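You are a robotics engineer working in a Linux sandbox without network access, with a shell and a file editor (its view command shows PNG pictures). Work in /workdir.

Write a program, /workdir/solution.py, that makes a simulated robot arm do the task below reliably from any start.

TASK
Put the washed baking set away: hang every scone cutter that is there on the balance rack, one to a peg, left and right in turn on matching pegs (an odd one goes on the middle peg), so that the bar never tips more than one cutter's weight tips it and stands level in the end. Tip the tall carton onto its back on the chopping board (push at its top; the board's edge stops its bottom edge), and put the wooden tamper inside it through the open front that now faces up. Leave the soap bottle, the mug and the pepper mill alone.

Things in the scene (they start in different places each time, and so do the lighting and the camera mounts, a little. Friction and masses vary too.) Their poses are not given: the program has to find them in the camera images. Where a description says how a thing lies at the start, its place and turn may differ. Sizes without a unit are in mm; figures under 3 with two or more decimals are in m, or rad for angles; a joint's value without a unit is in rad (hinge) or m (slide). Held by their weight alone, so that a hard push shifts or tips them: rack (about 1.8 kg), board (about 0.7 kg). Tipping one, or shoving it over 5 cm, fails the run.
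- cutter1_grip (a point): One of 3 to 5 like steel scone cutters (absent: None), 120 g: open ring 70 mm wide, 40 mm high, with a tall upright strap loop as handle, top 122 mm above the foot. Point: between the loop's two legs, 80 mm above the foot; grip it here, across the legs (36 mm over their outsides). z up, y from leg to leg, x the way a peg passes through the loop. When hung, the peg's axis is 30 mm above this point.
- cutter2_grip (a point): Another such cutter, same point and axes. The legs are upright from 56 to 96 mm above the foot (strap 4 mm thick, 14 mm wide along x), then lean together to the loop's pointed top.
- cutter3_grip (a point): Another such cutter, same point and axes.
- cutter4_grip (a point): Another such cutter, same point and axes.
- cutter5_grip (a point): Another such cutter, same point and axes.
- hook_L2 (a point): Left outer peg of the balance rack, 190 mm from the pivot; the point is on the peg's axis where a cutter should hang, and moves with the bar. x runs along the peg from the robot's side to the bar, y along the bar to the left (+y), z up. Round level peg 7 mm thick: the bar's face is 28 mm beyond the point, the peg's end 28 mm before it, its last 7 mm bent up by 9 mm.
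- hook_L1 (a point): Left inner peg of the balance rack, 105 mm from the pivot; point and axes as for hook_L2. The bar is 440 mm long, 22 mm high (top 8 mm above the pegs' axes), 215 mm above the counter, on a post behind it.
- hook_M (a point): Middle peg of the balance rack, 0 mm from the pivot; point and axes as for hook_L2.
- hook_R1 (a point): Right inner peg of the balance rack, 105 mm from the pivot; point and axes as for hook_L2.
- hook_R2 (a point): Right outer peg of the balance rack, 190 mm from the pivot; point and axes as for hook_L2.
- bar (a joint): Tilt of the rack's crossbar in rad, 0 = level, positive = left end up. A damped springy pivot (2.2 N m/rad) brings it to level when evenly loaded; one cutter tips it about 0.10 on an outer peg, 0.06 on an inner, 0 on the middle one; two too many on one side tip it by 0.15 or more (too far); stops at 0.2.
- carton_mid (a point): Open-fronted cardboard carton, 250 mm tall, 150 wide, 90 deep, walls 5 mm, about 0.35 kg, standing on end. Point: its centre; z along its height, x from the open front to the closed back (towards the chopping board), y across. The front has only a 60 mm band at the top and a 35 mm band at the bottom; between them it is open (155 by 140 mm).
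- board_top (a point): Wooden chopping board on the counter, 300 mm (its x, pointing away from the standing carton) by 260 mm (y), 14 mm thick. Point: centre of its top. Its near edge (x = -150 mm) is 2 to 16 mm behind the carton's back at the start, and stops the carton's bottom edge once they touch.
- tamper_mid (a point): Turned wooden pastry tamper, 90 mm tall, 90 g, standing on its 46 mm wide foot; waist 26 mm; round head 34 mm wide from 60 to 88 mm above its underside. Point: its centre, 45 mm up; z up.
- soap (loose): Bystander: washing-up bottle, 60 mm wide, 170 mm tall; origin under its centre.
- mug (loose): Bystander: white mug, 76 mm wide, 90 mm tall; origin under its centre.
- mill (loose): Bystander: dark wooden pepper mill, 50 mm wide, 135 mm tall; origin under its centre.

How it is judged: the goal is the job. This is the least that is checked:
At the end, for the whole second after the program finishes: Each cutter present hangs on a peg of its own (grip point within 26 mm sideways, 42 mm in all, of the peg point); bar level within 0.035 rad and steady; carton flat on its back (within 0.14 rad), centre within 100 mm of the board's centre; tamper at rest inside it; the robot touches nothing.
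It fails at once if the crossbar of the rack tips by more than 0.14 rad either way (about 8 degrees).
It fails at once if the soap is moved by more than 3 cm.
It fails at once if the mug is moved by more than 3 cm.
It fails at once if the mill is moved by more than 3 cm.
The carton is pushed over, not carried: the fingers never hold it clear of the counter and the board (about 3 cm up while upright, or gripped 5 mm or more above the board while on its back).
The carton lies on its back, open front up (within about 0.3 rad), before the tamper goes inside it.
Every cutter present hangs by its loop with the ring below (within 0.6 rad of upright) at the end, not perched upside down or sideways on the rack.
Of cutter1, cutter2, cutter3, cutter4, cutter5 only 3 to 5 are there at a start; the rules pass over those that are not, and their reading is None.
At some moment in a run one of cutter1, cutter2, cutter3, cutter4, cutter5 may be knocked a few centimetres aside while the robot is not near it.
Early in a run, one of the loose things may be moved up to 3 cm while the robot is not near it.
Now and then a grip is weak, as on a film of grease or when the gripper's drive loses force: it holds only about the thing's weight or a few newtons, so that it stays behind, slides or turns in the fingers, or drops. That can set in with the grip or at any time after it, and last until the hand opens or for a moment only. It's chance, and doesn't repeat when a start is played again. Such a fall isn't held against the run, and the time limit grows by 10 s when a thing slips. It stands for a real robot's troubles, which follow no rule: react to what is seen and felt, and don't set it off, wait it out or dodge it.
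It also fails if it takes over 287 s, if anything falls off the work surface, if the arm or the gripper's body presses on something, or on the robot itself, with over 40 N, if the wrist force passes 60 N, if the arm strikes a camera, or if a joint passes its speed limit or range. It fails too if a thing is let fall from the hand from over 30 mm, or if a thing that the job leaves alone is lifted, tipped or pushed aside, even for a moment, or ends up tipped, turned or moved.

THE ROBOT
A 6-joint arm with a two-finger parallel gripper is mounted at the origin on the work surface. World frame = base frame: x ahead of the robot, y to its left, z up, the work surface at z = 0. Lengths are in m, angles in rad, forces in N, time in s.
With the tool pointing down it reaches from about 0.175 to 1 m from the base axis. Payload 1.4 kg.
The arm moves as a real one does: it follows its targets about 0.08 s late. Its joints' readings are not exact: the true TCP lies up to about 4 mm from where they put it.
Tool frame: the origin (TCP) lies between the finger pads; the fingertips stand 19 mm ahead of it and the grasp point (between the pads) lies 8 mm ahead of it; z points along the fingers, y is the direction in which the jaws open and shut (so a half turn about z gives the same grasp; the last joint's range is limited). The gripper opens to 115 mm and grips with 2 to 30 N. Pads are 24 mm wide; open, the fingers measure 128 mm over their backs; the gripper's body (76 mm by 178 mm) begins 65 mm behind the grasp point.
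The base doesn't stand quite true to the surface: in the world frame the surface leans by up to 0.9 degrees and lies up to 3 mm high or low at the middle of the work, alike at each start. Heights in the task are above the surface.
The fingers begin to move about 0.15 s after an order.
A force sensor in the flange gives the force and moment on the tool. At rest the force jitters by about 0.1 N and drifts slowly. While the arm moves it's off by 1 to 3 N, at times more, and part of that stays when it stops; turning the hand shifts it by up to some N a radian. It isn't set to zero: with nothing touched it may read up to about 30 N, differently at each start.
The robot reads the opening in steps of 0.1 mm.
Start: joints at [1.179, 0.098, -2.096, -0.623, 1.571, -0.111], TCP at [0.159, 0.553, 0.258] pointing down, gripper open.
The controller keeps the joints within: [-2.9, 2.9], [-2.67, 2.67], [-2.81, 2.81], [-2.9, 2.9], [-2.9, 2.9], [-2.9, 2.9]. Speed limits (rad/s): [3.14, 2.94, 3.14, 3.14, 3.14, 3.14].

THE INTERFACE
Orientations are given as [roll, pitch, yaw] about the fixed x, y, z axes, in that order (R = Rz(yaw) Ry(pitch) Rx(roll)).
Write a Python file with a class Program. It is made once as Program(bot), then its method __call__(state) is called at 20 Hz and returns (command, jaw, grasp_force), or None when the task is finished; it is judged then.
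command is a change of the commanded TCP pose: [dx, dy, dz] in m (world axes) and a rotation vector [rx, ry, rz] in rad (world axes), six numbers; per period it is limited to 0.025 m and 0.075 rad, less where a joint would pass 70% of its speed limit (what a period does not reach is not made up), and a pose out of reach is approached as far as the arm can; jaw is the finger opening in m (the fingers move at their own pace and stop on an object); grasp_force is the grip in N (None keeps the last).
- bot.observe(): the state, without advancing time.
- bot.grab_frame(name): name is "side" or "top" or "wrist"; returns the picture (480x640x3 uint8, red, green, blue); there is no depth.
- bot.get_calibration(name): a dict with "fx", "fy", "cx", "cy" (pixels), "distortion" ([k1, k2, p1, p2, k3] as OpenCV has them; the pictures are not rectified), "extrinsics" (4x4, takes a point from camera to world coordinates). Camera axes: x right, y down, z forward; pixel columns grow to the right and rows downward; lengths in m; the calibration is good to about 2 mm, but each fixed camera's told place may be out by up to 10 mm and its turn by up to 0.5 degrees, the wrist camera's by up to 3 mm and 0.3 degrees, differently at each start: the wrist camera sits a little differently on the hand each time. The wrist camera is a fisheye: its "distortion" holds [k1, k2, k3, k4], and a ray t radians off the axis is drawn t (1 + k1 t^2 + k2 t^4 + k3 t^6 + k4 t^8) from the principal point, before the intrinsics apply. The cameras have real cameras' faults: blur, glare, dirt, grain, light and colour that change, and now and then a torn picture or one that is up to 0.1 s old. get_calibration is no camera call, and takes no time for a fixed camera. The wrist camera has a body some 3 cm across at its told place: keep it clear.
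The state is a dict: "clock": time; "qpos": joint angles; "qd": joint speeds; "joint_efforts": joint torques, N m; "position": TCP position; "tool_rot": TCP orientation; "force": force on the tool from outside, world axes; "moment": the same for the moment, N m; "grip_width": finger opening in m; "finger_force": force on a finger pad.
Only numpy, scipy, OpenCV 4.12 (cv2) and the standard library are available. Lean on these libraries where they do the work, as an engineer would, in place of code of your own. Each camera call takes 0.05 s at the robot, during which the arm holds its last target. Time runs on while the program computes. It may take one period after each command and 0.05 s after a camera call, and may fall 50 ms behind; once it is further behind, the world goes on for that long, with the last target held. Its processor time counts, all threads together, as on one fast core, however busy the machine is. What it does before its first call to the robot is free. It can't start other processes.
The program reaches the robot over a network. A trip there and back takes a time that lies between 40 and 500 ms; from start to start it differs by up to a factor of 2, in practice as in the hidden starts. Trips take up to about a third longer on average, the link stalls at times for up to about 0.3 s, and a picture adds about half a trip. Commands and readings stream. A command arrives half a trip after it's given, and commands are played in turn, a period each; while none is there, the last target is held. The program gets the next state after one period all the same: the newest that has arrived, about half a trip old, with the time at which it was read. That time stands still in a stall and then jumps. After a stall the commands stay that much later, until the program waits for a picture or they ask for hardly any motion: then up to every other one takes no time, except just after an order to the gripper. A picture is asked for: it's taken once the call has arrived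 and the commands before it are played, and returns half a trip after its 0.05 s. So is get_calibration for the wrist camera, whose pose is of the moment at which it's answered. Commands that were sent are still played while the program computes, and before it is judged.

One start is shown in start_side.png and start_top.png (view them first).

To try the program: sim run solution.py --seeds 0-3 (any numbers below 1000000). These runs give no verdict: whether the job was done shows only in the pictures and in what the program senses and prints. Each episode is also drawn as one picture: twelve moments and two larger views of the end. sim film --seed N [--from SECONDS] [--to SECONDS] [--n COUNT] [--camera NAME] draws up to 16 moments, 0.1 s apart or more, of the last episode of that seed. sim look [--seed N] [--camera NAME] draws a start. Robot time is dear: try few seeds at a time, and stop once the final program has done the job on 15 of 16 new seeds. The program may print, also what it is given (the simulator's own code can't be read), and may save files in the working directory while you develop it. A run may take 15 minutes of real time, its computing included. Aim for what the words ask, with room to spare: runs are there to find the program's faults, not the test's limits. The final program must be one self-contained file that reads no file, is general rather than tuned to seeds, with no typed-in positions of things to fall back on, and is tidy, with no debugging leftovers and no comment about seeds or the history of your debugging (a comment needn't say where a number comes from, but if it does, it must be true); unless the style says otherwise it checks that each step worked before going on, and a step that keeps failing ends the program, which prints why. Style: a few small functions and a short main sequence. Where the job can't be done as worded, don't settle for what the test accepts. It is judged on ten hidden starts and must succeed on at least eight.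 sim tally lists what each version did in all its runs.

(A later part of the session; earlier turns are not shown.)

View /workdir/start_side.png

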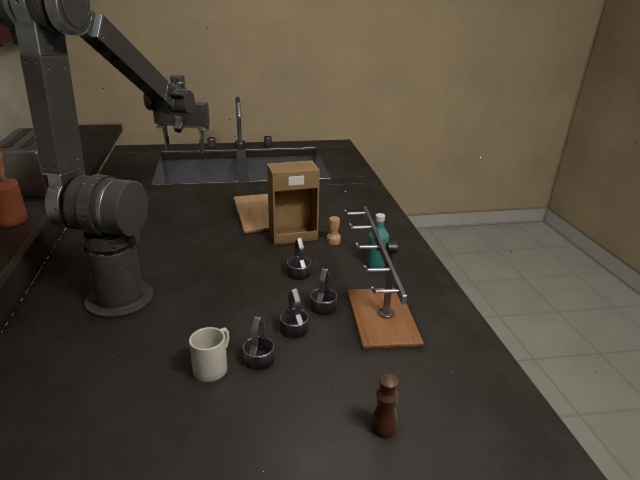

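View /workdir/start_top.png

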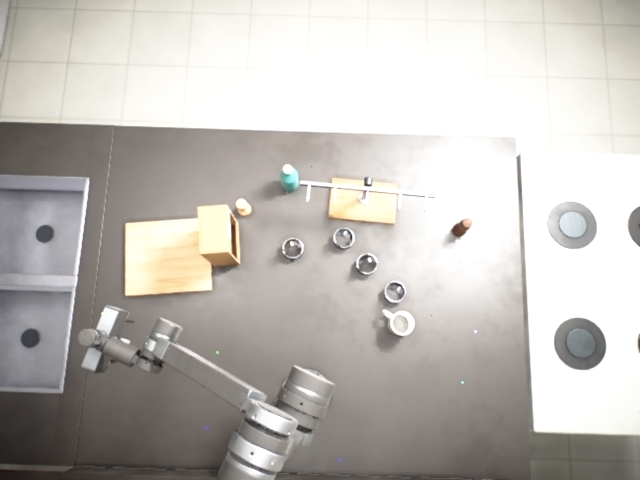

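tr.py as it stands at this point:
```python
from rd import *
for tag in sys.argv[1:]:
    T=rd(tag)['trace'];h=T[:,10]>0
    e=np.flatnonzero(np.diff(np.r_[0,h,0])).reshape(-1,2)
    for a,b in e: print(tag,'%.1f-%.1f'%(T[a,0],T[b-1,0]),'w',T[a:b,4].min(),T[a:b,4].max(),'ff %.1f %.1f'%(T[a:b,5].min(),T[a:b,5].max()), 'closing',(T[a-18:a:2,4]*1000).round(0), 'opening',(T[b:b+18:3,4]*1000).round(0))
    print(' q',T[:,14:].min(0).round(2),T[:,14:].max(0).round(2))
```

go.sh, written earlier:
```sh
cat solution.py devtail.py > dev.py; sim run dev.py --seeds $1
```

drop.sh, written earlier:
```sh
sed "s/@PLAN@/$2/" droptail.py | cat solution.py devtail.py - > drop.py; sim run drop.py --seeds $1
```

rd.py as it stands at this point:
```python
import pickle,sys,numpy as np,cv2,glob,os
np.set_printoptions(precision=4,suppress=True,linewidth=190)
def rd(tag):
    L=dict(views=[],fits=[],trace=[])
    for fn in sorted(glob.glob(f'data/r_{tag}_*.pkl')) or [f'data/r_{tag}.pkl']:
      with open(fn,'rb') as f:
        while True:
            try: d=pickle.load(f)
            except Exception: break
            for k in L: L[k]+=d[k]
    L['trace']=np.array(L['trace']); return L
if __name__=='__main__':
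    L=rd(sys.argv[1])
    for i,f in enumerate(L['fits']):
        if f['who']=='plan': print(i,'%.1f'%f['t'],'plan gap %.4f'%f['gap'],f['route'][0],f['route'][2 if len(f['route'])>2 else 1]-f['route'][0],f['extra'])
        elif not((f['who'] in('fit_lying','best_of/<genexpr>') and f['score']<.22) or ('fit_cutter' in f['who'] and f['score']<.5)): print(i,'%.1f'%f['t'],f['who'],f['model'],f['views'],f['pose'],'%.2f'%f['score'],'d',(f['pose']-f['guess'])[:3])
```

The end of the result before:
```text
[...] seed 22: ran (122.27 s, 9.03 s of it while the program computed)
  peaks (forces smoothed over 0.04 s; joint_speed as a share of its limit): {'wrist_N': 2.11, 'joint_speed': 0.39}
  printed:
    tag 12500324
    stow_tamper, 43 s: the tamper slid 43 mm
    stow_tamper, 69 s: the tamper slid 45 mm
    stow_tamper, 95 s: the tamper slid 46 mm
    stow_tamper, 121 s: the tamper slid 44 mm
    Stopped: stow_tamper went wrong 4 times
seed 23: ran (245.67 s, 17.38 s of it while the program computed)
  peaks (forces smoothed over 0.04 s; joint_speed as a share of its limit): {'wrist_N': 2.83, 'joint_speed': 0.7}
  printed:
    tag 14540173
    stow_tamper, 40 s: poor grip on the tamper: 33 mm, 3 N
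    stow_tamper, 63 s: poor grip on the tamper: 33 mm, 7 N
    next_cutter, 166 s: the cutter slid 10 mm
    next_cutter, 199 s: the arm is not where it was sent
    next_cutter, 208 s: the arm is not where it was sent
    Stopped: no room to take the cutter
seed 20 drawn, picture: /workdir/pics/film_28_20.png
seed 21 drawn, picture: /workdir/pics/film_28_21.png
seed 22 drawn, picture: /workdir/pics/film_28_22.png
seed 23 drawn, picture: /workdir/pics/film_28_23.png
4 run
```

```bash
cd /workdir; for t in 15490018 12500324; do python3 rd.py $t | grep -e held_pose -e " take" | grep tamper | cut -c1-170; done; python3 rd.py 14540173 | grep -v -e genexpr -e fit_lying -e "fit_cutter" | cut -c1-180 | sed -n 9,200p; python3 tr.py 14540173;  python3 rd.py 14070112 | grep -e fit_lying | tail -5 | cut -c1-150
```

View /workdir/pics/film_28_23.png

```text
30 38.7 take tamper_model [12] [ 0.655   0.1624 -0.0001  0.      0.      0.    ] 0.78 d [-0.0015 -0.0016  0.0022]
31 41.6 check_hold/held_pose tamper_model [13] [0.6562 0.1648 0.0498 0.     0.     0.    ] 0.36 d [-0.0003  0.0007  0.002 ]
32 41.6 check_hold/held_pose tamper_model [13] [ 0.6492  0.1647  0.017   0.     -0.0698  0.    ] 0.40 d [-0.0073  0.0007 -0.0058]
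33 43.0 recover/held_pose tamper_model [14] [0.6563 0.1651 0.0505 0.     0.     0.    ] 0.35 d [-0.0002  0.0011  0.0027]
34 43.0 recover/held_pose tamper_model [14] [ 0.6491  0.1647  0.016   0.     -0.0748  0.    ] 0.40 d [-0.0074  0.0007 -0.0068]
56 65.2 take tamper_model [22] [0.6558 0.162  0.0012 0.     0.     0.    ] 0.80 d [-0.0008 -0.0015  0.0025]
57 68.0 check_hold/held_pose tamper_model [23] [0.6569 0.1641 0.0502 0.     0.     0.    ] 0.35 d [0.0003 0.0005 0.0015]
58 68.0 check_hold/held_pose tamper_model [23] [ 0.6503  0.1643  0.02    0.     -0.0607  0.    ] 0.37 d [-0.0063  0.0008 -0.0037]
59 71.5 check_hold/held_pose tamper_model [24] [0.4647 0.3649 0.1375 0.     0.     0.    ] 0.22 d [-0.007  -0.0009 -0.0062]
60 71.5 check_hold/held_pose tamper_model [24] [ 0.4609  0.3674  0.1204  0.     -0.1005  0.    ] 0.29 d [-0.0108  0.0016  0.0017]
61 72.9 recover/held_pose tamper_model [25] [0.4643 0.3649 0.1368 0.     0.     0.    ] 0.23 d [-0.0074 -0.0008 -0.0068]
62 72.9 recover/held_pose tamper_model [25] [0.4657 0.3669 0.146  0.     0.0721 0.    ] 0.32 d [-0.0059  0.0012  0.0273]
85 98.2 take tamper_model [33] [0.3735 0.109  0.0006 0.     0.     0.    ] 0.71 d [0.0004 0.0009 0.0028]
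86 101.0 check_hold/held_pose tamper_model [34] [0.3715 0.1079 0.0472 0.     0.     0.    ] 0.38 d [-0.0016 -0.0003 -0.0006]
87 101.0 check_hold/held_pose tamper_model [34] [ 0.3715  0.1076  0.0466  0.     -0.0062  0.    ] 0.38 d [-0.0016 -0.0006  0.0238]
88 104.4 check_hold/held_pose tamper_model [35] [0.4722 0.3672 0.1459 0.     0.     0.    ] 0.26 d [0.0005 0.0015 0.0031]
89 104.4 check_hold/held_pose tamper_model [35] [0.4709 0.3668 0.1469 0.     0.0219 0.    ] 0.29 d [-0.0008  0.0011  0.0291]
31 39.9 take tamper_model [12] [0.6776 0.1436 0.     0.     0.     0.    ] 0.65 d [-0.0022 -0.0022  0.0028]
32 42.8 check_hold/held_pose tamper_model [13] [0.6786 0.1468 0.0501 0.     0.     0.    ] 0.28 d [-0.0013  0.0011  0.0029]
33 42.8 check_hold/held_pose tamper_model [13] [ 0.6772  0.1419  0.0039  0.     -0.0376  0.    ] 0.35 d [-0.0027 -0.0038 -0.0183]
34 44.2 recover/held_pose tamper_model [14] [0.6786 0.1469 0.0502 0.     0.     0.    ] 0.28 d [-0.0013  0.0012  0.0029]
35 44.2 recover/held_pose tamper_model [14] [ 0.6772  0.1421  0.0033  0.     -0.0396  0.    ] 0.35 d [-0.0027 -0.0037 -0.0189]
58 66.2 take tamper_model [22] [0.6775 0.1428 0.0007 0.     0.     0.    ] 0.65 d [-0.0014 -0.0016  0.003 ]
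59 69.0 check_hold/held_pose tamper_model [23] [ 0.6777  0.1456  0.0499  0.     -0.      0.    ] 0.30 d [-0.0012  0.0011  0.0022]
60 69.0 check_hold/held_pose tamper_model [23] [ 0.6764  0.1412  0.0029  0.     -0.0305  0.    ] 0.36 d [-0.0025 -0.0033 -0.0198]
61 70.4 recover/held_pose tamper_model [24] [ 0.6777  0.1455  0.0498  0.     -0.      0.    ] 0.30 d [-0.0012  0.001   0.002 ]
62 70.4 recover/held_pose tamper_model [24] [ 0.6763  0.141   0.0033  0.     -0.0311  0.    ] 0.36 d [-0.0026 -0.0035 -0.0194]
84 92.2 take tamper_model [32] [ 0.6752  0.1403 -0.0006  0.      0.      0.    ] 0.64 d [-0.0022 -0.0019  0.0018]
85 95.0 check_hold/held_pose tamper_model [33] [0.6761 0.1433 0.0498 0.     0.     0.    ] 0.29 d [-0.0013  0.0011  0.0022]
86 95.0 check_hold/held_pose tamper_model [33] [ 0.675   0.139   0.0012  0.     -0.033   0.    ] 0.36 d [-0.0024 -0.0033 -0.0214]
87 96.3 recover/held_pose tamper_model [34] [0.6763 0.1434 0.0503 0.     0.     0.    ] 0.29 d [-0.0011  0.0012  0.0027]
88 96.3 recover/held_pose tamper_model [34] [ 0.6749  0.1389  0.0025  0.     -0.0308  0.    ] 0.36 d [-0.0025 -0.0033 -0.0201]
110 118.1 take tamper_model [42] [0.675  0.1387 0.0004 0.     0.     0.    ] 0.64 d [-0.0016 -0.0018  0.0027]
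111 120.9 check_hold/held_pose tamper_model [43] [0.6757 0.1415 0.0503 0.     0.     0.    ] 0.30 d [-0.0009  0.001   0.0026]
112 120.9 check_hold/held_pose tamper_model [43] [ 0.6744  0.1372  0.0035  0.     -0.0259  0.    ] 0.36 d [-0.0022 -0.0033 -0.0193]
8 29.4 find_rack bar_model [8, 9, 7, 11] [ 0.4961 -0.1876  0.2202 -0.0127  0.     -0.3738] 0.59 d [-0.0001  0.0005 -0.0003]
9 29.4 note_hung/refit_bar bar_model [8, 9, 7, 11] [ 0.4962 -0.1875  0.2201 -0.0135  0.     -0.3734] 0.59 d [ 0.0001  0.     -0.0001]
10 29.4 bystanders  [] [ 0.815  0.045  0.605 -0.52   0.235 -0.395] 0.00 d [0.815 0.045 0.605]
28 29.4 plan gap 0.0063 [0.6891 0.1068 0.0712] [0.   0.   0.05] [3.1416 0.     0.7538]
29 29.4 plan gap 0.0150 [0.6891 0.1068 0.0712] [0.   0.   0.05] [ 3.1416 -0.3     0.1538]
30 38.2 take tamper_model [12] [0.6862 0.1058 0.0022 0.     0.     0.    ] 0.64 d [-0.0029 -0.001   0.003 ]
31 54.6 note_hung/refit_bar bar_model [16, 17, 15, 19] [ 0.4961 -0.1875  0.2203 -0.0122  0.     -0.373 ] 0.59 d [-0.0001 -0.      0.0001]
32 54.6 bystanders  [] [ 0.815  0.045  0.605 -0.52   0.235 -0.395] 0.00 d [0.815 0.045 0.605]
50 54.6 plan gap 0.0068 [0.6882 0.1078 0.0717] [0.   0.   0.05] [ 3.1416 -0.     -0.7446]
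51 54.6 plan gap 0.0150 [0.6882 0.1078 0.0717] [0.   0.   0.05] [ 3.1416 -0.3     0.1554]
52 61.5 take tamper_model [20] [0.6858 0.1071 0.0032 0.     0.     0.    ] 0.66 d [-0.0024 -0.0008  0.0035]
53 77.5 note_hung/refit_bar bar_model [24, 25, 23, 27] [ 0.4961 -0.1876  0.2199 -0.0127  0.     -0.3731] 0.58 d [ 0.0001 -0.0001 -0.0004]
54 77.5 bystanders  [] [ 0.815  0.045  0.605 -0.52   0.235 -0.395] 0.00 d [0.815 0.045 0.605]
72 77.5 plan gap 0.0082 [0.6879 0.1091 0.0722] [0.   0.   0.05] [ 3.1416  0.     -0.7427]
73 77.5 plan gap 0.0150 [0.6879 0.1091 0.0722] [0.   0.   0.05] [ 3.1416 -0.3     0.1573]
74 84.3 take tamper_model [28] [0.6854 0.1082 0.0034 0.     0.     0.    ] 0.66 d [-0.0024 -0.0009  0.0031]
75 86.9 check_hold/held_pose tamper_model [29] [0.6854 0.1094 0.0538 0.     0.     0.    ] 0.30 d [-0.0025  0.0003  0.0036]
76 86.9 check_hold/held_pose tamper_model [29] [ 0.6857  0.1052  0.0161  0.     -0.0072  0.    ] 0.26 d [-0.0022 -0.0039 -0.0091]
77 90.6 check_hold/held_pose tamper_model [30] [0.5228 0.4094 0.1472 0.     0.     0.    ] 0.24 d [-0.0024  0.      0.0019]
78 90.6 check_hold/held_pose tamper_model [30] [ 0.5233  0.4038  0.1027  0.     -0.0162  0.    ] 0.25 d [-0.0019 -0.0055 -0.0175]
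85 96.7 plan gap -0.0090 [ 0.5362 -0.4345  0.0871] [0.   0.   0.05] [ 3.1416  0.     -0.0396]
86 96.7 plan gap 0.0150 [ 0.374  -0.3454  0.086 ] [0.   0.   0.05] [ 3.1416 -0.6     0.1452]
94 102.1 plan gap 0.0150 [ 0.3744 -0.3453  0.086 ] [0.   0.   0.05] [ 3.1416 -0.6     0.1188]
95 106.4 take cutter_model [35] [ 0.3725 -0.345   0.0031  0.      0.      0.1188] 0.76 d [-0.0019  0.0003 -0.0009]
96 109.0 check_hold/held_pose cutter_model [36] [ 0.3723 -0.3446  0.0503  0.      0.      0.1188] 0.37 d [-0.0021  0.0007 -0.0037]
97 109.0 check_hold/held_pose cutter_model [36] [ 0.372  -0.3453  0.051   0.      0.0062  0.1188] 0.37 d [-0.0024 -0.      0.022 ]
98 113.7 hang/refit_bar bar_model [37, 38] [ 0.4935 -0.1848  0.2208 -0.007   0.     -0.3732] 0.61 d [-0.0026  0.0028  0.0009]
99 113.7 check_hold/held_pose cutter_model [38] [ 0.4604 -0.0607  0.1462  0.      0.     -0.3731] 0.36 d [-0.0022  0.0011 -0.0028]
100 113.7 check_hold/held_pose cutter_model [38] [ 0.4606 -0.0609  0.1461  0.     -0.0024 -0.3731] 0.36 d [-0.0021  0.0009  0.0221]
101 120.9 note_hung/refit_bar bar_model [39, 40] [ 0.4968 -0.1856  0.2205 -0.073   0.     -0.3755] 0.62 d [ 0.0033 -0.0008 -0.0002]
102 120.9 note_hung rim_model [39, 40] [ 0.5318 -0.0888  0.1015  0.      0.     -0.3755] 1.55 d [-0.0015 -0.0014 -0.0013]
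103 120.9 plan gap -0.0110 [ 0.5362 -0.4345  0.0871] [0.   0.   0.05] [ 3.1416  0.     -0.0396]
104 120.9 plan gap 0.0150 [0.502  0.0224 0.079 ] [0.   0.   0.05] [ 3.1416 -0.6    -0.33  ]
112 124.0 plan gap 0.0150 [0.5036 0.0219 0.0835] [0.   0.   0.05] [ 3.1416 -0.6    -0.2772]
113 128.3 take cutter_model [43] [ 0.5012  0.0232 -0.0001  0.      0.     -0.2772] 0.75 d [-0.0024  0.0013 -0.0016]
114 131.1 check_hold/held_pose cutter_model [44] [ 0.4996  0.0228  0.0478 -0.      0.     -0.2772] 0.36 d [-0.004   0.0008 -0.0038]
115 131.1 check_hold/held_pose cutter_model [44] [ 0.4996  0.0227  0.0478 -0.      0.     -0.2772] 0.36 d [-0.004   0.0008  0.0213]
116 135.5 hang/refit_bar bar_model [45, 46] [ 0.4928 -0.1862  0.22   -0.0674  0.     -0.3735] 0.61 d [-0.004  -0.0007 -0.0006]
117 135.5 check_hold/held_pose cutter_model [46] [ 0.383  -0.2531  0.1439  0.     -0.     -0.3755] 0.38 d [-0.0037  0.0017 -0.0026]
118 135.5 check_hold/held_pose cutter_model [46] [ 0.3832 -0.2531  0.144   0.     -0.0045 -0.3755] 0.38 d [-0.0035  0.0016  0.0225]
119 142.6 note_hung/refit_bar bar_model [47, 48] [ 0.4956 -0.187   0.2213 -0.0063  0.     -0.37  ] 0.63 d [ 0.0029 -0.0008  0.0013]
120 142.6 note_hung rim_model [47, 48] [ 0.4558 -0.2838  0.1117  0.      0.     -0.37  ] 1.25 d [ 0.      0.0004 -0.0002]
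121 153.3 note_hung/refit_bar bar_model [52, 51, 53, 49] [ 0.496  -0.1879  0.2202 -0.0105  0.     -0.3729] 0.55 d [ 0.0004 -0.0008 -0.0011]
122 153.3 bystanders  [] [ 0.81   0.05   0.605 -0.52   0.235 -0.395] 0.00 d [0.81  0.05  0.605]
129 153.3 plan gap -0.0081 [ 0.5365 -0.4346  0.0879] [0.   0.   0.05] [ 3.1416  0.     -0.0396]
130 153.3 plan gap 0.0150 [ 0.3692 -0.1847  0.0833] [0.   0.   0.05] [ 3.1416 -0.85    0.6996]
138 158.8 plan gap 0.0150 [ 0.3699 -0.1846  0.0845] [0.   0.   0.05] [ 3.1416 -0.85    0.6996]
139 163.2 take cutter_model [58] [ 0.3687 -0.1866  0.0013  0.      0.      0.6996] 0.44 d [-0.0012 -0.002  -0.0012]
140 166.0 check_hold/held_pose cutter_model [59] [ 0.3667 -0.185   0.0509  0.     -0.      0.6996] 0.15 d [-0.0033 -0.0005 -0.0016]
141 166.0 check_hold/held_pose cutter_model [59] [ 0.3734 -0.1801  0.0428  0.     -0.0355  0.6996] 0.18 d [0.0035 0.0045 0.0153]
142 167.3 recover/held_pose cutter_model [60] [ 0.3668 -0.1852  0.0516  0.     -0.      0.6996] 0.16 d [-0.0031 -0.0007 -0.001 ]
143 167.3 recover/held_pose cutter_model [60] [ 0.3724 -0.1807  0.0441  0.     -0.0321  0.6996] 0.18 d [0.0025 0.0039 0.0165]
144 183.3 note_hung/refit_bar bar_model [64, 63, 65, 61] [ 0.4958 -0.1882  0.22   -0.0098  0.     -0.3727] 0.56 d [-0.0002 -0.0003 -0.0002]
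145 183.3 bystanders  [] [ 0.815  0.045  0.605 -0.52   0.235 -0.395] 0.00 d [0.815 0.045 0.605]
152 183.3 plan gap -0.0074 [ 0.5362 -0.4346  0.0883] [0.   0.   0.05] [ 3.1416  0.     -0.0396]
153 183.3 plan gap 0.0150 [ 0.3664 -0.1835  0.0832] [0.   0.   0.05] [ 3.1416 -0.6     0.6732]
161 188.9 plan gap 0.0150 [ 0.3675 -0.1832  0.0852] [0.   0.   0.05] [ 3.1416 -0.85    0.6732]
162 193.2 take cutter_model [70] [ 0.3655 -0.185   0.001   0.      0.      0.6732] 0.44 d [-0.002  -0.0018 -0.0022]
163 196.0 check_hold/held_pose cutter_model [71] [ 0.3643 -0.1837  0.0512 -0.     -0.      0.6732] 0.16 d [-0.0032 -0.0005 -0.002 ]
164 196.0 check_hold/held_pose cutter_model [71] [ 0.3696 -0.1795  0.0445 -0.     -0.0331  0.6732] 0.18 d [0.0021 0.0037 0.0163]
165 200.5 recover/held_pose cutter_model [72] [ 0.4551  0.0075  0.1456 -0.0004  0.0059 -0.2736] 0.15 d [-0.002   0.0008 -0.0016]
166 200.5 recover/held_pose cutter_model [72] [ 0.4622  0.0009  0.1017 -0.0004  0.0748 -0.2736] 0.22 d [ 0.0051 -0.0058 -0.0205]
167 200.5 plan gap 0.0150 [0.39   0.03   0.1372] [0.     0.     0.1528] [ 3.141  -0.8441 -0.2732]
168 217.8 note_hung/refit_bar bar_model [76, 77, 75, 79] [ 0.4959 -0.1876  0.2199 -0.0101  0.     -0.3724] 0.55 d [ 0.0001  0.0006 -0.    ]
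169 217.8 note_hung rim_model [75, 76] [ 0.5746 -0.0241  0.1149  0.      0.     -0.3724] 0.29 d [ 0.0114 -0.0142  0.0069]
170 217.8 bystanders  [] [ 0.81   0.045  0.605 -0.52   0.235 -0.395] 0.00 d [0.81  0.045 0.605]
177 217.8 plan gap -0.0079 [ 0.5363 -0.4344  0.0878] [0.   0.   0.05] [ 3.1416  0.     -0.066 ]
178 217.8 plan gap 0.0150 [0.3839 0.0254 0.0808] [0.   0.   0.05] [ 3.1416  0.     -0.2772]
186 223.3 plan gap 0.0150 [0.3848 0.0258 0.0823] [0.   0.   0.05] [ 3.1416  0.     -0.2508]
187 226.5 take cutter_model [82] [ 0.3846  0.0265  0.0017  0.      0.     -0.2508] 0.58 d [-0.0002  0.0007  0.0014]
188 229.2 check_hold/held_pose cutter_model [83] [ 0.3836  0.027   0.0499  0.      0.     -0.2508] 0.47 d [-0.0012  0.0012 -0.0003]
189 229.2 check_hold/held_pose cutter_model [83] [ 0.3844  0.0267  0.0489  0.     -0.0154 -0.2508] 0.48 d [-0.0004  0.0008  0.0236]
190 232.4 hang/refit_bar bar_model [84, 85] [ 0.4971 -0.1845  0.2224 -0.0033  0.     -0.37  ] 0.55 d [0.0012 0.0031 0.0024]
191 232.4 check_hold/held_pose cutter_model [85] [ 0.4927  0.0184  0.1467  0.      0.     -0.3724] 0.46 d [-0.0006  0.001   0.0014]
192 232.4 check_hold/held_pose cutter_model [85] [ 0.4931  0.0181  0.1452  0.     -0.0146 -0.3724] 0.48 d [-0.0003  0.0007  0.0249]
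193 239.4 note_hung/refit_bar bar_model [86, 87] [ 0.4968 -0.1847  0.2217 -0.0958  0.     -0.3723] 0.54 d [-0.0003 -0.0001 -0.0007]
194 239.4 note_hung rim_model [86, 87] [ 0.5637 -0.0101  0.0889  0.      0.     -0.3723] 1.66 d [-0.0001 -0.0023 -0.0046]
195 239.4 plan gap -0.0110 [ 0.5363 -0.4344  0.0878] [0.   0.   0.05] [ 3.1416  0.     -0.066 ]
201 243.6 plan gap -0.0110 [ 0.5362 -0.434   0.0859] [0.   0.   0.05] [ 3.1416  0.     -0.0396]
14540173 85.7-92.6 w 0.03335 0.03335 ff 19.9 19.9 closing [74. 74. 74. 74. 71. 58. 41. 33. 33.] opening [33. 33. 43. 59. 60. 60.]
14540173 107.8-116.3 w 0.03596 0.03596 ff 19.9 19.9 closing [76. 76. 76. 76. 72. 59. 42. 36. 36.] opening [36. 36. 46. 57. 58. 58.]
14540173 129.8-138.1 w 0.03596 0.03596 ff 20.0 20.0 closing [76. 76. 76. 76. 72. 59. 45. 36. 36.] opening [36. 36. 46. 57. 58. 58.]
14540173 164.7-165.6 w 0.03596 0.03596 ff 19.9 19.9 closing [76. 76. 76. 76. 72. 60. 45. 36. 36.] opening [36. 36. 36. 36. 36. 36.]
14540173 194.7-198.8 w 0.03596 0.03596 ff 20.0 20.0 closing [76. 76. 76. 76. 72. 57. 42. 36. 36.] opening [36. 36. 36. 36. 36. 36.]
14540173 228.0-235.2 w 0.035815 0.035815 ff 20.0 20.0 closing [76. 76. 76. 76. 72. 59. 42. 36. 36.] opening [36. 36. 46. 57. 58. 58.]
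 q [-1.17 -0.78 -2.81 -2.84  1.31 -1.77] [ 1.18  0.9  -1.82 -0.14  2.42  0.82]
117 63.7 fit_lying lying_model [15, 16, 17] [ 0.48    0.3499  0.0175  0.2186 -0.0032  1.3682] 0.29 d [-0.0022  0.0028 -0.0045]
203 63.7 fit_lying lying_model [15, 16, 17] [ 0.4899  0.3489  0.0236 -0.2985  0.0238 -1.6885] 0.25 d [ 0.0055  0.0013 -0.0017]
205 63.7 fit_lying lying_model [15, 16, 17] [ 0.48    0.3506  0.0225  1.1681  0.1374 -1.6052] 0.23 d [ 0.0004  0.0019 -0.005 ]
210 63.7 fit_lying lying_model [15, 16, 17] [0.4793 0.3478 0.0241 0.     0.056  1.3584] 0.22 d [ 0.0043  0.0378 -0.0109]
211 63.7 fit_lying lying_model [15, 16, 17] [ 0.4795  0.349   0.0194  0.2936 -0.0055  1.3726] 0.29 d [ 0.0001  0.0012 -0.0047]
```

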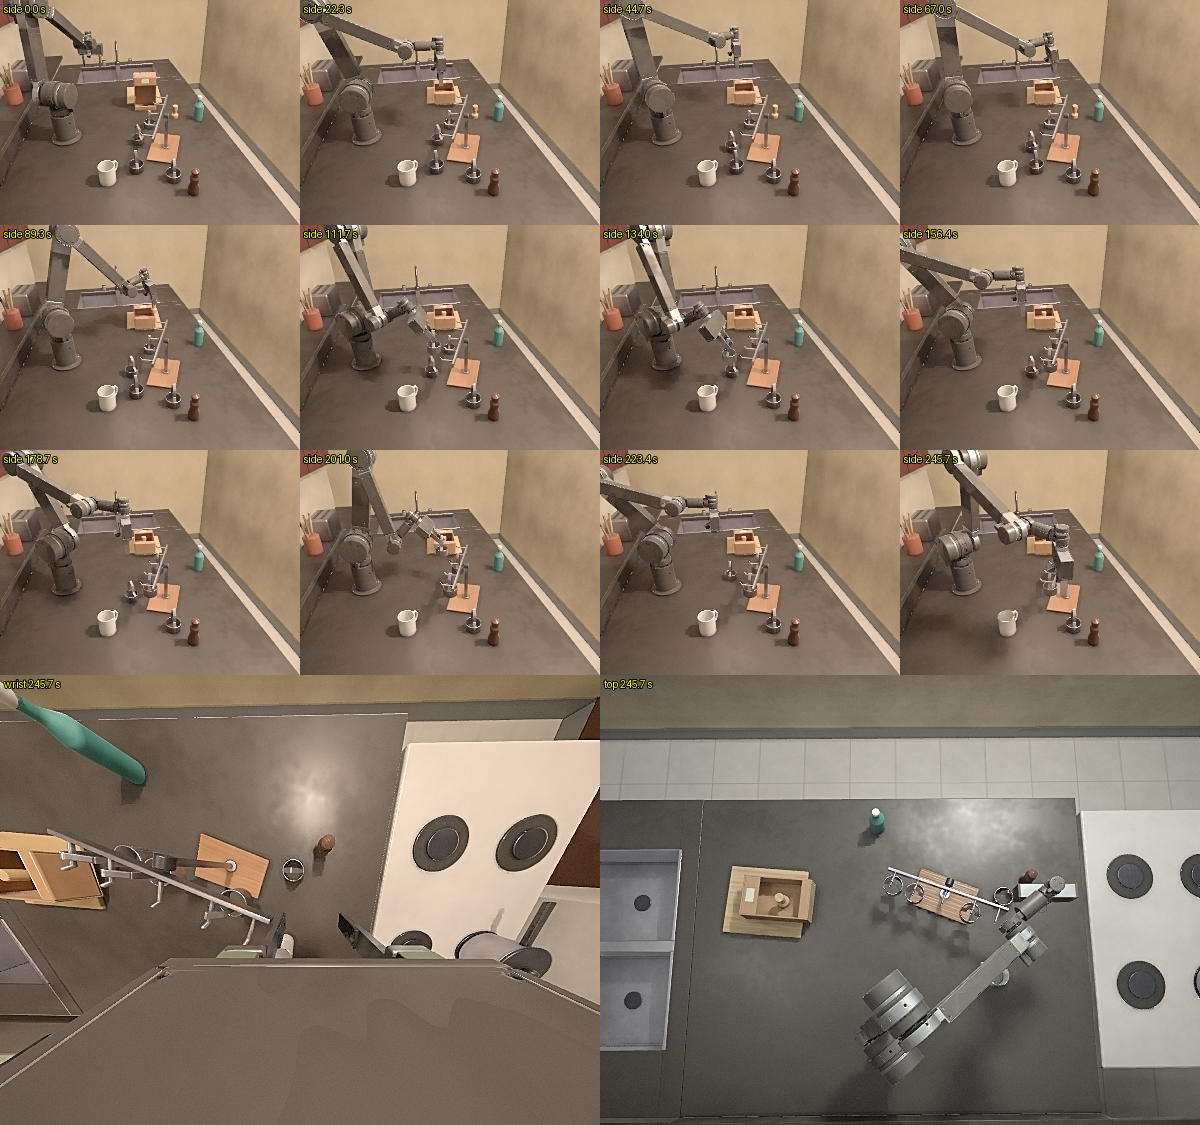

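```bash
cd /workdir && cat -n solution.py | sed -n 1,520p
```

```bash
cd /workdir && cat -n solution.py | sed -n 520,1000p
```

```bash
cd /workdir && cat devtail.py go.sh rd.py tr.py ov.py drop.sh fk.py; ls; ls data | head -50; sim tally
```

```text
     1	"""Put the baking set away: tip the carton, put the tamper in it, hang the cutters.
     2	
     3	Things are found by fitting line models of them to wrist-camera pictures taken from
     4	several places. A pose is [x, y, z, roll, pitch, yaw]; lengths are in m, angles in rad.
     5	"""
     6	from collections import namedtuple
     7	from itertools import product
     8	
     9	import cv2
    10	import numpy as np
    11	from scipy.ndimage import maximum_filter
    12	from scipy.optimize import linear_sum_assignment
    13	from scipy.spatial import cKDTree
    14	from scipy.spatial.distance import cdist
    15	from scipy.spatial.transform import Rotation as Rot
    16	
    17	cv2.setNumThreads(1)
    18	RNG = np.random.default_rng(0)
    19	UP = np.array([0., 0., 1.])
    20	
    21	PEGS = {"L1": .105, "R1": -.105, "L2": .19, "R2": -.19, "M": 0.}
    22	PEG_HEIGHT = .217
    23	SINK = .12 * 9.81 / 2.2     # bar tilt per m of lever under one cutter
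    24	HUNG = .110                 # peg axis above the foot of a hanging cutter
    25	THREAD = .080               # peg axis above the foot while the loop slides on
    26	LOOP = [(.032, .041), (.018, .056), (.018, .096), (.001, .122)]    # half the strap: y, z
    27	CARRY = .145                # lift that takes a thing over the cutters, the mill and the carton
    28	LANE = -.105                # cutters travel along the rack this far in front of the pegs
    29	HIGH, LOW = .38, .29        # travel heights, with the carton standing and lying
    30	JAW, FORCE = .076, 20.
    31	ROOM, TIGHT = .015, .004    # clearance wanted, and least clearance accepted
    32	TRIES = 4
    33	
    34	GRID = np.stack(np.meshgrid(np.arange(.12, .92, .005), np.arange(-.62, .68, .005), [0.],
    35	                            indexing="ij"), -1)[:, :, 0]    # the part of the counter searched
    36	
    37	
    38	class Failed(Exception):
    39	    """The job cannot go on."""
    40	
    41	
    42	class Retry(Exception):
    43	    """A step went wrong and can be tried again."""
    44	
    45	
    46	class Slip(Retry):
    47	    """The thing held has moved in the fingers or left them."""
    48	
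    49	
    50	# ---------------------------------------------------------------- geometry
    51	
    52	def unit(v):
    53	    return v / (np.linalg.norm(v, axis=-1, keepdims=True) + 1e-12)
    54	
    55	
    56	def turn(pose):
    57	    return Rot.from_euler("xyz", pose[..., 3:])
    58	
    59	
    60	def to_world(pose, points):
    61	    return pose[:3] + turn(pose).apply(points)
    62	
    63	
    64	def to_local(pose, points):
    65	    return turn(pose).inv().apply(points - pose[:3])
    66	
    67	
    68	def upright(point, yaw=0.):
    69	    return np.r_[point, 0., 0., yaw]
    70	
    71	
    72	def heading(yaw):
    73	    return np.array([np.cos(yaw), np.sin(yaw), 0.])
    74	
    75	
    76	def down(yaw, lean=0.):
    77	    """Hand turn: fingers down, camera towards yaw, the body leaning back by lean."""
    78	    return Rot.from_euler("xyz", [np.pi, 0, yaw]) * Rot.from_euler("y", lean)
    79	
    80	
    81	def bearing(point):
    82	    return np.arctan2(point[1], point[0])
    83	
    84	
    85	def wrap(angle, period=2 * np.pi):
    86	    return (angle + period / 2) % period - period / 2
    87	
    88	
    89	def at_height(point, z):
    90	    return np.r_[point[:2], z]
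    91	
    92	
    93	def apart(a, b):
    94	    return np.linalg.norm(a[:2] - b[:2])
    95	
    96	
    97	# ---------------------------------------------------------------- pictures
    98	
    99	def blur(image, sigma):
   100	    return cv2.GaussianBlur(image, (0, 0), sigma)
   101	
   102	
   103	class View:
   104	    """A wrist picture as fields of edge direction and of thin bright lines."""
   105	
   106	    BODY = np.array([(0, 440), (130, 320), (200, 345), (320, 360), (480, 340), (540, 312),
   107	                     (640, 400), (640, 480), (0, 480)])    # the gripper's body, in pixels
   108	
   109	    def __init__(self, image, calibration, state):
   110	        self.cal = calibration
   111	        self.axes, self.eye = calibration["extrinsics"][:3, :3], calibration["extrinsics"][:3, 3]
   112	        self.clear = self.past_hand(image.shape[:2], state)
   113	        self.rgb = blur(image.astype(np.float32), .8)
   114	        gx, gy = cv2.Sobel(self.rgb, -1, 1, 0), cv2.Sobel(self.rgb, -1, 0, 1)
   115	        xx, yy, xy = (a @ np.ones(3, np.float32) for a in (gx * gx, gy * gy, gx * gy))
   116	        size = np.sqrt(xx + yy) + 1e-3
   117	        noise = np.median(size[:330:3, ::3]) + 2
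   118	        gain = self.clear / (size * (size / 2 + blur(size, 4) + 2 * noise))
   119	        grey = cv2.cvtColor(self.rgb, cv2.COLOR_RGB2GRAY)
   120	        ridge = grey - blur(grey, 2)
   121	        ridge *= self.clear / (np.abs(ridge) + .4 * noise + 4)
   122	        self.fields = {0: np.dstack([(xx - yy) * gain, 2 * xy * gain, ridge])}
   123	
   124	    def past_hand(self, shape, state):
   125	        """Mask of the pixels that the gripper does not hide."""
   126	        clear = cv2.fillPoly(np.ones(shape, np.float32), [self.BODY], 0)
   127	        hand, half = np.r_[state["position"], state["tool_rot"]], state["grip_width"] / 2
   128	        for side in (-1, 1):
   129	            finger = list(product((-.012, .012), (side * half, side * (half + .007)), (-.06, .019)))
   130	            outline = cv2.convexHull(self.project(to_world(hand, finger)).astype(np.int32))
   131	            cv2.fillConvexPoly(clear, outline, 0)
   132	        return cv2.erode(clear, np.ones((7, 7)))
   133	
   134	    def discount(self, earlier):
   135	        """Keep only the edges that are new since an earlier view from the same place."""
   136	        self.fields = {0: self.fields[0] - earlier.fields[0]}
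   137	
   138	    def project(self, points):
   139	        return self.pixels((points - self.eye) @ self.axes)
   140	
   141	    def pixels(self, rays):
   142	        """Fisheye projection of whole arrays of rays at once."""
   143	        c, k = self.cal, self.cal["distortion"].tolist()
   144	        x, y, z = np.moveaxis(rays.astype(np.float32, copy=False), -1, 0)
   145	        r = np.sqrt(x * x + y * y) + 1e-9
   146	        t = np.arctan2(r, z)
   147	        q = t * t
   148	        scale = t * (1 + q * (k[0] + q * (k[1] + q * (k[2] + q * k[3])))) / r
   149	        return np.stack([x * scale * float(c["fx"]) + float(c["cx"]),
   150	                         y * scale * float(c["fy"]) + float(c["cy"])], -1)
   151	
   152	    def sample(self, picture, points):
   153	        return cv2.remap(picture, self.project(points), None, cv2.INTER_LINEAR)
   154	
   155	    def match(self, lines, places, turns, sigma):
   156	        """How well the lines lie on the picture's edges, for each place and turn."""
   157	        if sigma not in self.fields:
   158	            self.fields[sigma] = blur(self.fields[0], sigma)
   159	        ends = np.r_[lines[:, :3], lines[:, 3:6]].astype(np.float32)
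   160	        rays = ends @ (turns.transpose(0, 2, 1) @ self.axes).astype(np.float32)
   161	        rays = rays + ((places - self.eye) @ self.axes).astype(np.float32)[:, None]
   162	        a, b = np.split(self.pixels(rays), 2, axis=1)
   163	        f = cv2.remap(self.fields[sigma], (a + b) / 2, None, cv2.INTER_LINEAR)
   164	        dx, dy = b[..., 0] - a[..., 0], b[..., 1] - a[..., 1]
   165	        edge = (f[..., 0] * (dy * dy - dx * dx) - 2 * f[..., 1] * dx * dy) / (dx * dx + dy * dy + 1)
   166	        return (edge + f[..., 2] * lines[:, 6].astype(np.float32)).mean(1)
   167	
   168	
   169	# ---------------------------------------------------------------- line models
   170	# A model gives the short lines (start, end, shine) seen from an eye in its own frame.
   171	
   172	def polyline(points, step, shine=0.):
   173	    points = np.asarray(points, float)
   174	    cuts = [np.linspace(a, b, max(1, round(np.linalg.norm(b - a) / step)) + 1)
   175	            for a, b in zip(points, points[1:])]
   176	    return np.vstack([np.c_[p[:-1], p[1:], np.full(len(p) - 1, shine)] for p in cuts])
   177	
   178	
   179	def circle(radius, z, shine=0.):
   180	    t = np.linspace(0, 2 * np.pi, 25)
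   181	    p = np.c_[radius * np.cos(t), radius * np.sin(t), np.full(25, z)]
   182	    return np.c_[p[:-1], p[1:], np.full(24, shine)]
   183	
   184	
   185	def rectangle(x0, x1, y, z, step):
   186	    return polyline([(x0, -y, z), (x1, -y, z), (x1, y, z), (x0, y, z), (x0, -y, z)], step)
   187	
   188	
   189	def rod(a, b, radius, eye, step):
   190	    ends = np.array([a, b])
   191	    side = radius * unit(np.cross(ends[1] - ends[0], eye - ends[0]))
   192	    return np.vstack([polyline(ends + side, step), polyline(ends - side, step)])
   193	
   194	
   195	def bar_model(eye):
   196	    """Origin: the middle peg's hanging point."""
   197	    parts = [rectangle(.028, .036, .22, .008, .03)]
   198	    for y in PEGS.values():
   199	        parts += [rod((.024, y, 0), (-.02, y, 0), .0035, eye, .009),
   200	                  rod((-.021, y, 0), (-.028, y, .009), .0035, eye, .006)]
   201	    return np.vstack(parts)
   202	
   203	
   204	def rack_model(eye):
   205	    return np.vstack([bar_model(eye), rectangle(-.021, .129, .12, -.205, .03)])
   206	
   207	
   208	def board_model(eye):
   209	    return rectangle(-.15, .15, .13, 0, .02)
   210	
   211	
   212	def carton_model(eye):
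   213	    half, parts = np.array([.045, .075, .125]), []
   214	    for i, sj, sk in product(range(3), (-1, 1), (-1, 1)):
   215	        j, k = (i + 1) % 3, (i + 2) % 3
   216	        if sj * eye[j] > half[j] or sk * eye[k] > half[k]:
   217	            parts.append(polyline(np.roll([(-1, sj, sk), (1, sj, sk)], i, 1) * half, .02))
   218	    if eye[0] < -half[0]:
   219	        opening = [(-.07, -.09), (.07, -.09), (.07, .065), (-.07, .065), (-.07, -.09)]
   220	        parts.append(polyline([(-.045, y, z) for y, z in opening], .02))
   221	    return np.vstack(parts)
   222	
   223	
   224	RIM = circle(.0348, .04, 2.)
   225	STRAP = np.vstack([polyline([(x, side * y, z) for y, z in LOOP], .006)
   226	                   for x, side in product((-.007, .007), (-1, 1))]
   227	                  + [polyline([(-.007, 0, .122), (.007, 0, .122)], .004, 1.)])
   228	
   229	
   230	def rim_model(eye):
   231	    return RIM
   232	
   233	
   234	def strap_model(eye):
   235	    return STRAP
   236	
   237	
   238	def cutter_model(eye):
   239	    return np.vstack([RIM, STRAP])
   240	
   241	
   242	def ring_model(eye):
   243	    """A cutter's ring seen from its side."""
   244	    rims = np.vstack([circle(.035, 0), circle(.035, .04)])
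   245	    shown = (rims[:, :2] @ eye[:2] > 0) | ((rims[:, 2] > .02) == (eye[2] > .02))
   246	    return np.vstack([rims[shown], rod((0, 0, 0), (0, 0, .04), .035, eye, .006)])
   247	
   248	
   249	def side_model(eye):
   250	    return np.vstack([ring_model(eye), STRAP[::2]])
   251	
   252	
   253	def tamper_model(eye):
   254	    ends = np.vstack([circle(.016, .089), circle(.023, .002)])
   255	    shown = (ends[:, :2] @ eye[:2] > 0) | ((ends[:, 2] > .045) == (eye[2] > .045))
   256	    return np.vstack([ends[shown], rod((0, 0, .06), (0, 0, .088), .017, eye, .007),
   257	                      rod((0, 0, 0), (0, 0, .018), .023, eye, .007)])
   258	
   259	
   260	def tamper_outline(eye):
   261	    """The whole turned profile, as it shows from the side."""
   262	    side = unit(np.cross(UP, eye))
   263	    profile = [(0, 0), (.023, 0), (.023, .018), (.013, .031), (.013, .05), (.017, .06), (.017, .089), (0, .089)]
   264	    flanks = [polyline([sign * r * side + z * UP for r, z in profile], .005) for sign in (-1, 1)]
   265	    return np.vstack(flanks + [tamper_model(eye)[::2]])
   266	
   267	
   268	def laid(points, centre):
   269	    """Points of an upright thing in its lying frame: x along its axis, from the centre."""
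   270	    return np.roll(points - centre * UP, 1, -1)
   271	
   272	
   273	def lying(model, centre):
   274	    def lying_model(eye):
   275	        lines = model(np.roll(eye, -1) + centre * UP)
   276	        return np.c_[laid(lines[:, :3], centre), laid(lines[:, 3:6], centre), lines[:, 6]]
   277	    return lying_model
   278	
   279	
   280	def solid(*rings):
   281	    return np.vstack([circle(radius, z)[::2, :3] for radius, z in rings])
   282	
   283	
   284	# What is picked up: its line model, points of its body, the grasp point in its frame,
   285	# its width there, and the least score at which it counts as seen.
   286	Kind = namedtuple("Kind", "name model body grip width least")
   287	CUTTER = Kind("cutter", cutter_model,
   288	              np.vstack([solid((.035, 0), (.035, .02), (.035, .04)), STRAP[::2, :3]]),
   289	              (0, 0, .082), .036, .22)
   290	TAMPER = Kind("tamper", tamper_model, solid((.023, 0), (.023, .018), (.017, .06), (.017, .088)),
   291	              (0, 0, .072), .034, .32)
   292	FALLEN_CUTTER = Kind("cutter", lying(side_model, .02), laid(CUTTER.body, .02), (0, 0, 0), .07, .2)
   293	FALLEN_TAMPER = Kind("tamper", lying(tamper_outline, .045), laid(TAMPER.body, .045),
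   294	                     (.027, 0, 0), .034, .37)
   295	Load = namedtuple("Load", "kind offset turn width floor")    # a thing as the hand took it
   296	
   297	
   298	# ---------------------------------------------------------------- finding things
   299	
   300	def fit(model, views, guess, spread, blurs=(2, 1.2, .7, .7), samples=400):
   301	    """The pose near the guess at which the model best fits the views, and its score."""
   302	    spread = np.array(spread, float)
   303	    poses = np.vstack([guess, guess + spread * RNG.uniform(-1, 1, (samples, 6))])
   304	    step = 1.2 * spread * samples ** (-1 / np.count_nonzero(spread))
   305	    for sigma in blurs:
   306	        lines = [model(to_local(poses[0], v.eye)) for v in views]
   307	        for _ in range(2):
   308	            turns = turn(poses).as_matrix()
   309	            scores = np.mean([v.match(seen, poses[:, :3], turns, sigma)
   310	                              for v, seen in zip(views, lines)], 0)
   311	            best = poses[np.argsort(-scores)[:10]]
   312	            poses = np.r_[best, np.repeat(best, 16, 0) + step * RNG.normal(size=(160, 6))]
   313	            step = step * .7
   314	    return poses[0], scores.max()
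   315	
   316	
   317	def search(model, views, guess, spread, samples=10000):
   318	    """A wide search on blurred edges, then a close fit with the height set free."""
   319	    pose, _ = fit(model, views, guess, spread, (7, 4, 2), samples)
   320	    return fit(model, views, pose, [.01, .01, .008, 0, 0, .03])
   321	
   322	
   323	def best_of(fits):
   324	    return max(fits, key=lambda found: found[1])
   325	
   326	
   327	def nearest(views, point, count=3):
   328	    return sorted(views, key=lambda v: apart(v.eye, point))[:count]
   329	
   330	
   331	def peaks(heat, count):
   332	    tops = heat == maximum_filter(heat, 13)
   333	    return GRID[tops][np.argsort(-heat[tops])[:count]]
   334	
   335	
   336	def outside(pose, half_x, half_y):
   337	    local = np.abs(to_local(upright(pose[:3], pose[5]), GRID.reshape(-1, 3)))
   338	    return (local[:, :2] > (half_x, half_y)).any(1).reshape(GRID.shape[:2])
   339	
   340	
   341	def distance_from(points):
   342	    """Map of the counter: level distance to the nearest of the points."""
   343	    return cKDTree([p[:2] for p in points]).query(GRID[..., :2])[0]
   344	
   345	
   346	def coloured(views, mix, heights):
   347	    """Map of the counter: how strongly a small thing of a colour stands there."""
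   348	    total, seen = 0, 2
   349	    for v in views:
   350	        tint = np.log(v.rgb + 10) @ np.float32(mix)
   351	        tint = np.sqrt(cv2.morphologyEx(tint, cv2.MORPH_TOPHAT, np.ones((51, 51)))) * v.clear
   352	        for z in heights:
   353	            total = total + v.sample(tint, GRID + z * UP)
   354	            seen = seen + v.sample(v.clear, GRID + z * UP)
   355	    return blur(total / seen, 1)
   356	
   357	
   358	def ringed(views, ring):
   359	    """Map of the counter: how well a level ring fits above each place."""
   360	    total, seen = 0, .3
   361	    for v in views:
   362	        weight = v.sample(v.clear, GRID + ring[0, 2] * UP) * unit(v.eye - GRID)[..., 2] ** 2
   363	        scores = [v.match(ring, part.reshape(-1, 3), np.eye(3)[None], 1.2)
   364	                  for part in np.array_split(GRID, 4)]
   365	        total, seen = total + weight * np.concatenate(scores).reshape(weight.shape), seen + weight
   366	    return total / seen * (distance_from([v.eye for v in views]) < .35)
   367	
   368	
   369	def fit_cutter(views, guess, spread):
   370	    """Place an upright cutter by its rim and turn it by its strap; None if there is none."""
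   371	    views = [v for v in views if v.sample(v.clear, to_world(guess, RIM[:, :3])[None]).mean() > .6]
   372	    views = nearest(views, guess)
   373	    if len(views) < 2:
   374	        return None
   375	    pose, score = fit(rim_model, views, guess, spread, samples=40 * 2 ** np.count_nonzero(spread))
   376	    if score < .7:
   377	        return None
   378	    turns = turn(pose) * Rot.from_euler("z", np.linspace(-np.pi / 2, np.pi / 2, 120)[:, None])
   379	    scores = sum(v.match(STRAP, pose[None, :3], turns.as_matrix(), .7) for v in views)
   380	    return np.r_[pose[:3], turns[np.argmax(scores)].as_euler("xyz")]
   381	
   382	
   383	def find_cutters(views, where, rise=0., tilt=0.):
   384	    """Cutters that stand on the counter, or up to rise above it and tilted."""
   385	    spots = peaks(ringed(views, circle(.0348, .04 + rise, 2.)) * where, 7)
   386	    reach = .005 + rise / 2
   387	    found = [fit_cutter(views, upright(p + rise * UP), [reach, reach, reach, tilt, tilt, 0])
   388	             for p in spots]
   389	    return [pose for pose in found if pose is not None]
   390	
   391	
   392	def fit_lying(kind, rough_model, views, spot, dip):
   393	    """Try every direction for a thing that lies on its side near a spot."""
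   394	    views, fits = nearest(views, spot), []
   395	    for yaw in np.linspace(-np.pi, np.pi, 8, endpoint=False):
   396	        pose, _ = fit(rough_model, views, np.r_[spot, 0, dip, yaw],
   397	                      [.025, .025, .008, 0, dip, .45], (2, 1.2), 600)
   398	        fits.append(fit(kind.model, views, pose, [.003, .003, .003, np.pi / 2, .05, .05],
   399	                        (1.2, .7), 200))
   400	    return best_of(fits)
   401	
   402	
   403	def find_fallen_cutters(views, where, count):
   404	    spots = peaks(coloured(views, (-.3, .3, 1), (.035, .06)) * where, 10)
   405	    fits = [fit_lying(FALLEN_CUTTER, lying(ring_model, .02), views, p + .04 * UP, .1) for p in spots]
   406	    found = []
   407	    for pose, score in sorted(fits, key=lambda f: -f[1]):
   408	        if score > FALLEN_CUTTER.least and all(apart(pose, other) > .06 for other in found):
   409	            found.append(pose)
   410	    return found[:count]
   411	
   412	
   413	def find_tamper(views, spots, share=1.):
   414	    """Kind and pose of the tamper near one of the spots, or None; share of it must show."""
   415	    pose, score = best_of(fit(tamper_model, nearest(views, p), upright(p), [.025, .025, .008, 0, 0, 0],
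   416	                              samples=600) for p in spots)
   417	    if score > share * TAMPER.least:
   418	        return TAMPER, pose
   419	    pose, score = best_of(fit_lying(FALLEN_TAMPER, FALLEN_TAMPER.model, views, p + .021 * UP, .05)
   420	                          for p in spots)
   421	    return (FALLEN_TAMPER, pose) if score > share * FALLEN_TAMPER.least else None
   422	
   423	
   424	def find_bystanders(views, free):
   425	    """Where the soap, the mill and the mug stand."""
   426	    soap = coloured(views, (-1, 1, 0), (.03, .07, .11))
   427	    mill = coloured(views, (1, -1, 0), (.02, .07, .12))
   428	    mug = coloured(views, (.3, .3, .3), (.02, .05, .08)) * ringed(views, circle(.037, .09, .5))
   429	    return [peaks(heat * free, 1)[0] for heat in (soap, mill, mug)]
   430	
   431	
   432	# ---------------------------------------------------------------- keeping clear
   433	# Obstacles are rows of spheres (x, y, z, radius).
   434	
   435	def spheres(pose, points, radius=.002):
   436	    return np.c_[to_world(pose, points[:, :3]), np.full(len(points), radius)]
   437	
   438	
   439	def rack_spheres(rack):
   440	    pegs = [polyline([(-.028, y, .009), (-.021, y, 0), (.028, y, 0)], .008) for y in PEGS.values()]
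   441	    frame = [polyline([(.032, -.22, -.003), (.032, .235, -.003)], .015),
   442	             polyline([(.05, 0, .005), (.05, 0, -.2)], .015)]
   443	    base = rectangle(-.021, .129, .12, -.207, .015)
   444	    return np.vstack([spheres(rack, np.vstack(pegs), .004), spheres(rack, np.vstack(frame), .011),
   445	                      spheres(upright(rack[:3], rack[5]), base)])
   446	
   447	
   448	def column_spheres(point, radius, height):
   449	    rings = [(radius - .015, z) for z in np.arange(height - .015, .02, -.03)]
   450	    return spheres(upright(point), solid(*rings), .016)
   451	
   452	
   453	def hand_boxes(jaw):
   454	    """Centres and half sizes about the grasp point."""
   455	    return np.array([[(0, 0, -.105), (.022, .089, .04)],             # body
   456	                     [(-.038, 0, -.097), (.018, .02, .029)],         # bracket on its back
   457	                     [(0, 0, -.195), (.03, .03, .05)],               # wrist
   458	                     [(.066, -.018, -.139), (.018, .018, .018)]]     # camera
   459	                    + [[(0, side * (jaw / 2 + .004), -.027), (.012, .004, .038)] for side in (-1, 1)])
   460	
   461	
   462	def clearance(route, hand, jaw, carried, obstacles):
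   463	    """Least gap along a route for the hand, the wrist link and the points carried."""
   464	    points = np.vstack([polyline(route, .015)[:, :3], route[-1]])
   465	    offsets, size = obstacles[:, :3] - points[:, None], obstacles[:, 3]
   466	    local = offsets @ hand.as_matrix()
   467	    gaps = [np.linalg.norm((np.abs(local - centre) - half).clip(0), axis=-1)
   468	            for centre, half in hand_boxes(jaw)]
   469	    along = hand.apply(UP)
   470	    side = unit(np.cross(UP, route[0] - .2 * along))
   471	    link = [-.2 * along + back * unit(np.cross(side, along)) - out * side
   472	            for back, out in ((.06, 0), (.11, 0), (.168, 0), (.168, .06))]
   473	    gaps.append(cdist(offsets.reshape(-1, 3), link).min(1).reshape(offsets.shape[:2]) - .04)
   474	    reach, which = cKDTree(obstacles[:, :3]).query(points[:, None] + carried)
   475	    passing = (reach - size[which]).min(1)
   476	    closer = passing[passing < passing[0] - .002]    # a neighbour it stands by does not count
   477	    return min((np.min(gaps, 0) - size).min(), route[0][2] + link[-1][2] - .05, *closer)
   478	
   479	
   480	def plan(options, jaw, carried, obstacles, room):
   481	    """The gap and the first (route, hand) with room enough, or else the roomiest."""
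   482	    best = (-np.inf, None, None)
   483	    for route, hand in options:
   484	        near = obstacles[np.linalg.norm(obstacles[:, :2] - route[0][:2], axis=1) < .4]
   485	        gap = clearance(route, hand, jaw, carried, near if len(near) else obstacles)
   486	        if gap >= room:
   487	            return room, route, hand
   488	        best = max(best, (gap, route, hand), key=lambda b: b[0])
   489	    return best
   490	
   491	
   492	def route_out(grasp, lift, back, rack=None):
   493	    """From a grasp up, back, up to carrying height, out to the rack's lane and to travel height."""
   494	    out = grasp + lift * UP + back
   495	    end = top = at_height(out, grasp[2] + CARRY)
   496	    if rack is not None:
   497	        end = top + min(0, LANE - to_local(rack, top)[0]) * heading(rack[5])
   498	    return [grasp, grasp + lift * UP, out, top, end, at_height(end, LOW)]
   499	
   500	
   501	def cutter_options(pose, rack):
   502	    """Straight up if it can be, else leaning and backing out from under the pegs."""
   503	    exits = [(.05, 0, 0)] + list(product((.05, .028, .01), (.04, .09), (0, -.5, .5)))
   504	    for lean, (lift, back, veer) in product((0, .2, .4, .6, .85), exits):
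   505	        yield (route_out(to_world(pose, CUTTER.grip), lift, -back * heading(pose[5] + veer), rack),
   506	               turn(pose) * down(0, lean))
   507	
   508	
   509	def fallen_cutter_options(pose, rack):
   510	    """Across the ring, at best with the hand leaning towards the loop."""
   511	    for toward, roll, flip in product((.6, .4, 0, -.3, -.6, -.85), (0, -.3, .3), (0, 1)):
   512	        yaw = pose[5] + flip * np.pi
   513	        hand = Rot.from_rotvec(roll * heading(yaw)) * down(yaw, toward if flip else -toward)
   514	        if abs(wrap(yaw - bearing(pose))) < 2.2:
   515	            for lift, back in ((.05, 0), (.05, .06), (.05, .13), (.02, .08)):
   516	                yield route_out(pose[:3], lift, -back * heading(rack[5]), rack), hand
   517	
   518	
   519	def tamper_options(kind, pose, leans):
   520	    """By the head: from any side if it stands, across its axis if it lies."""
```

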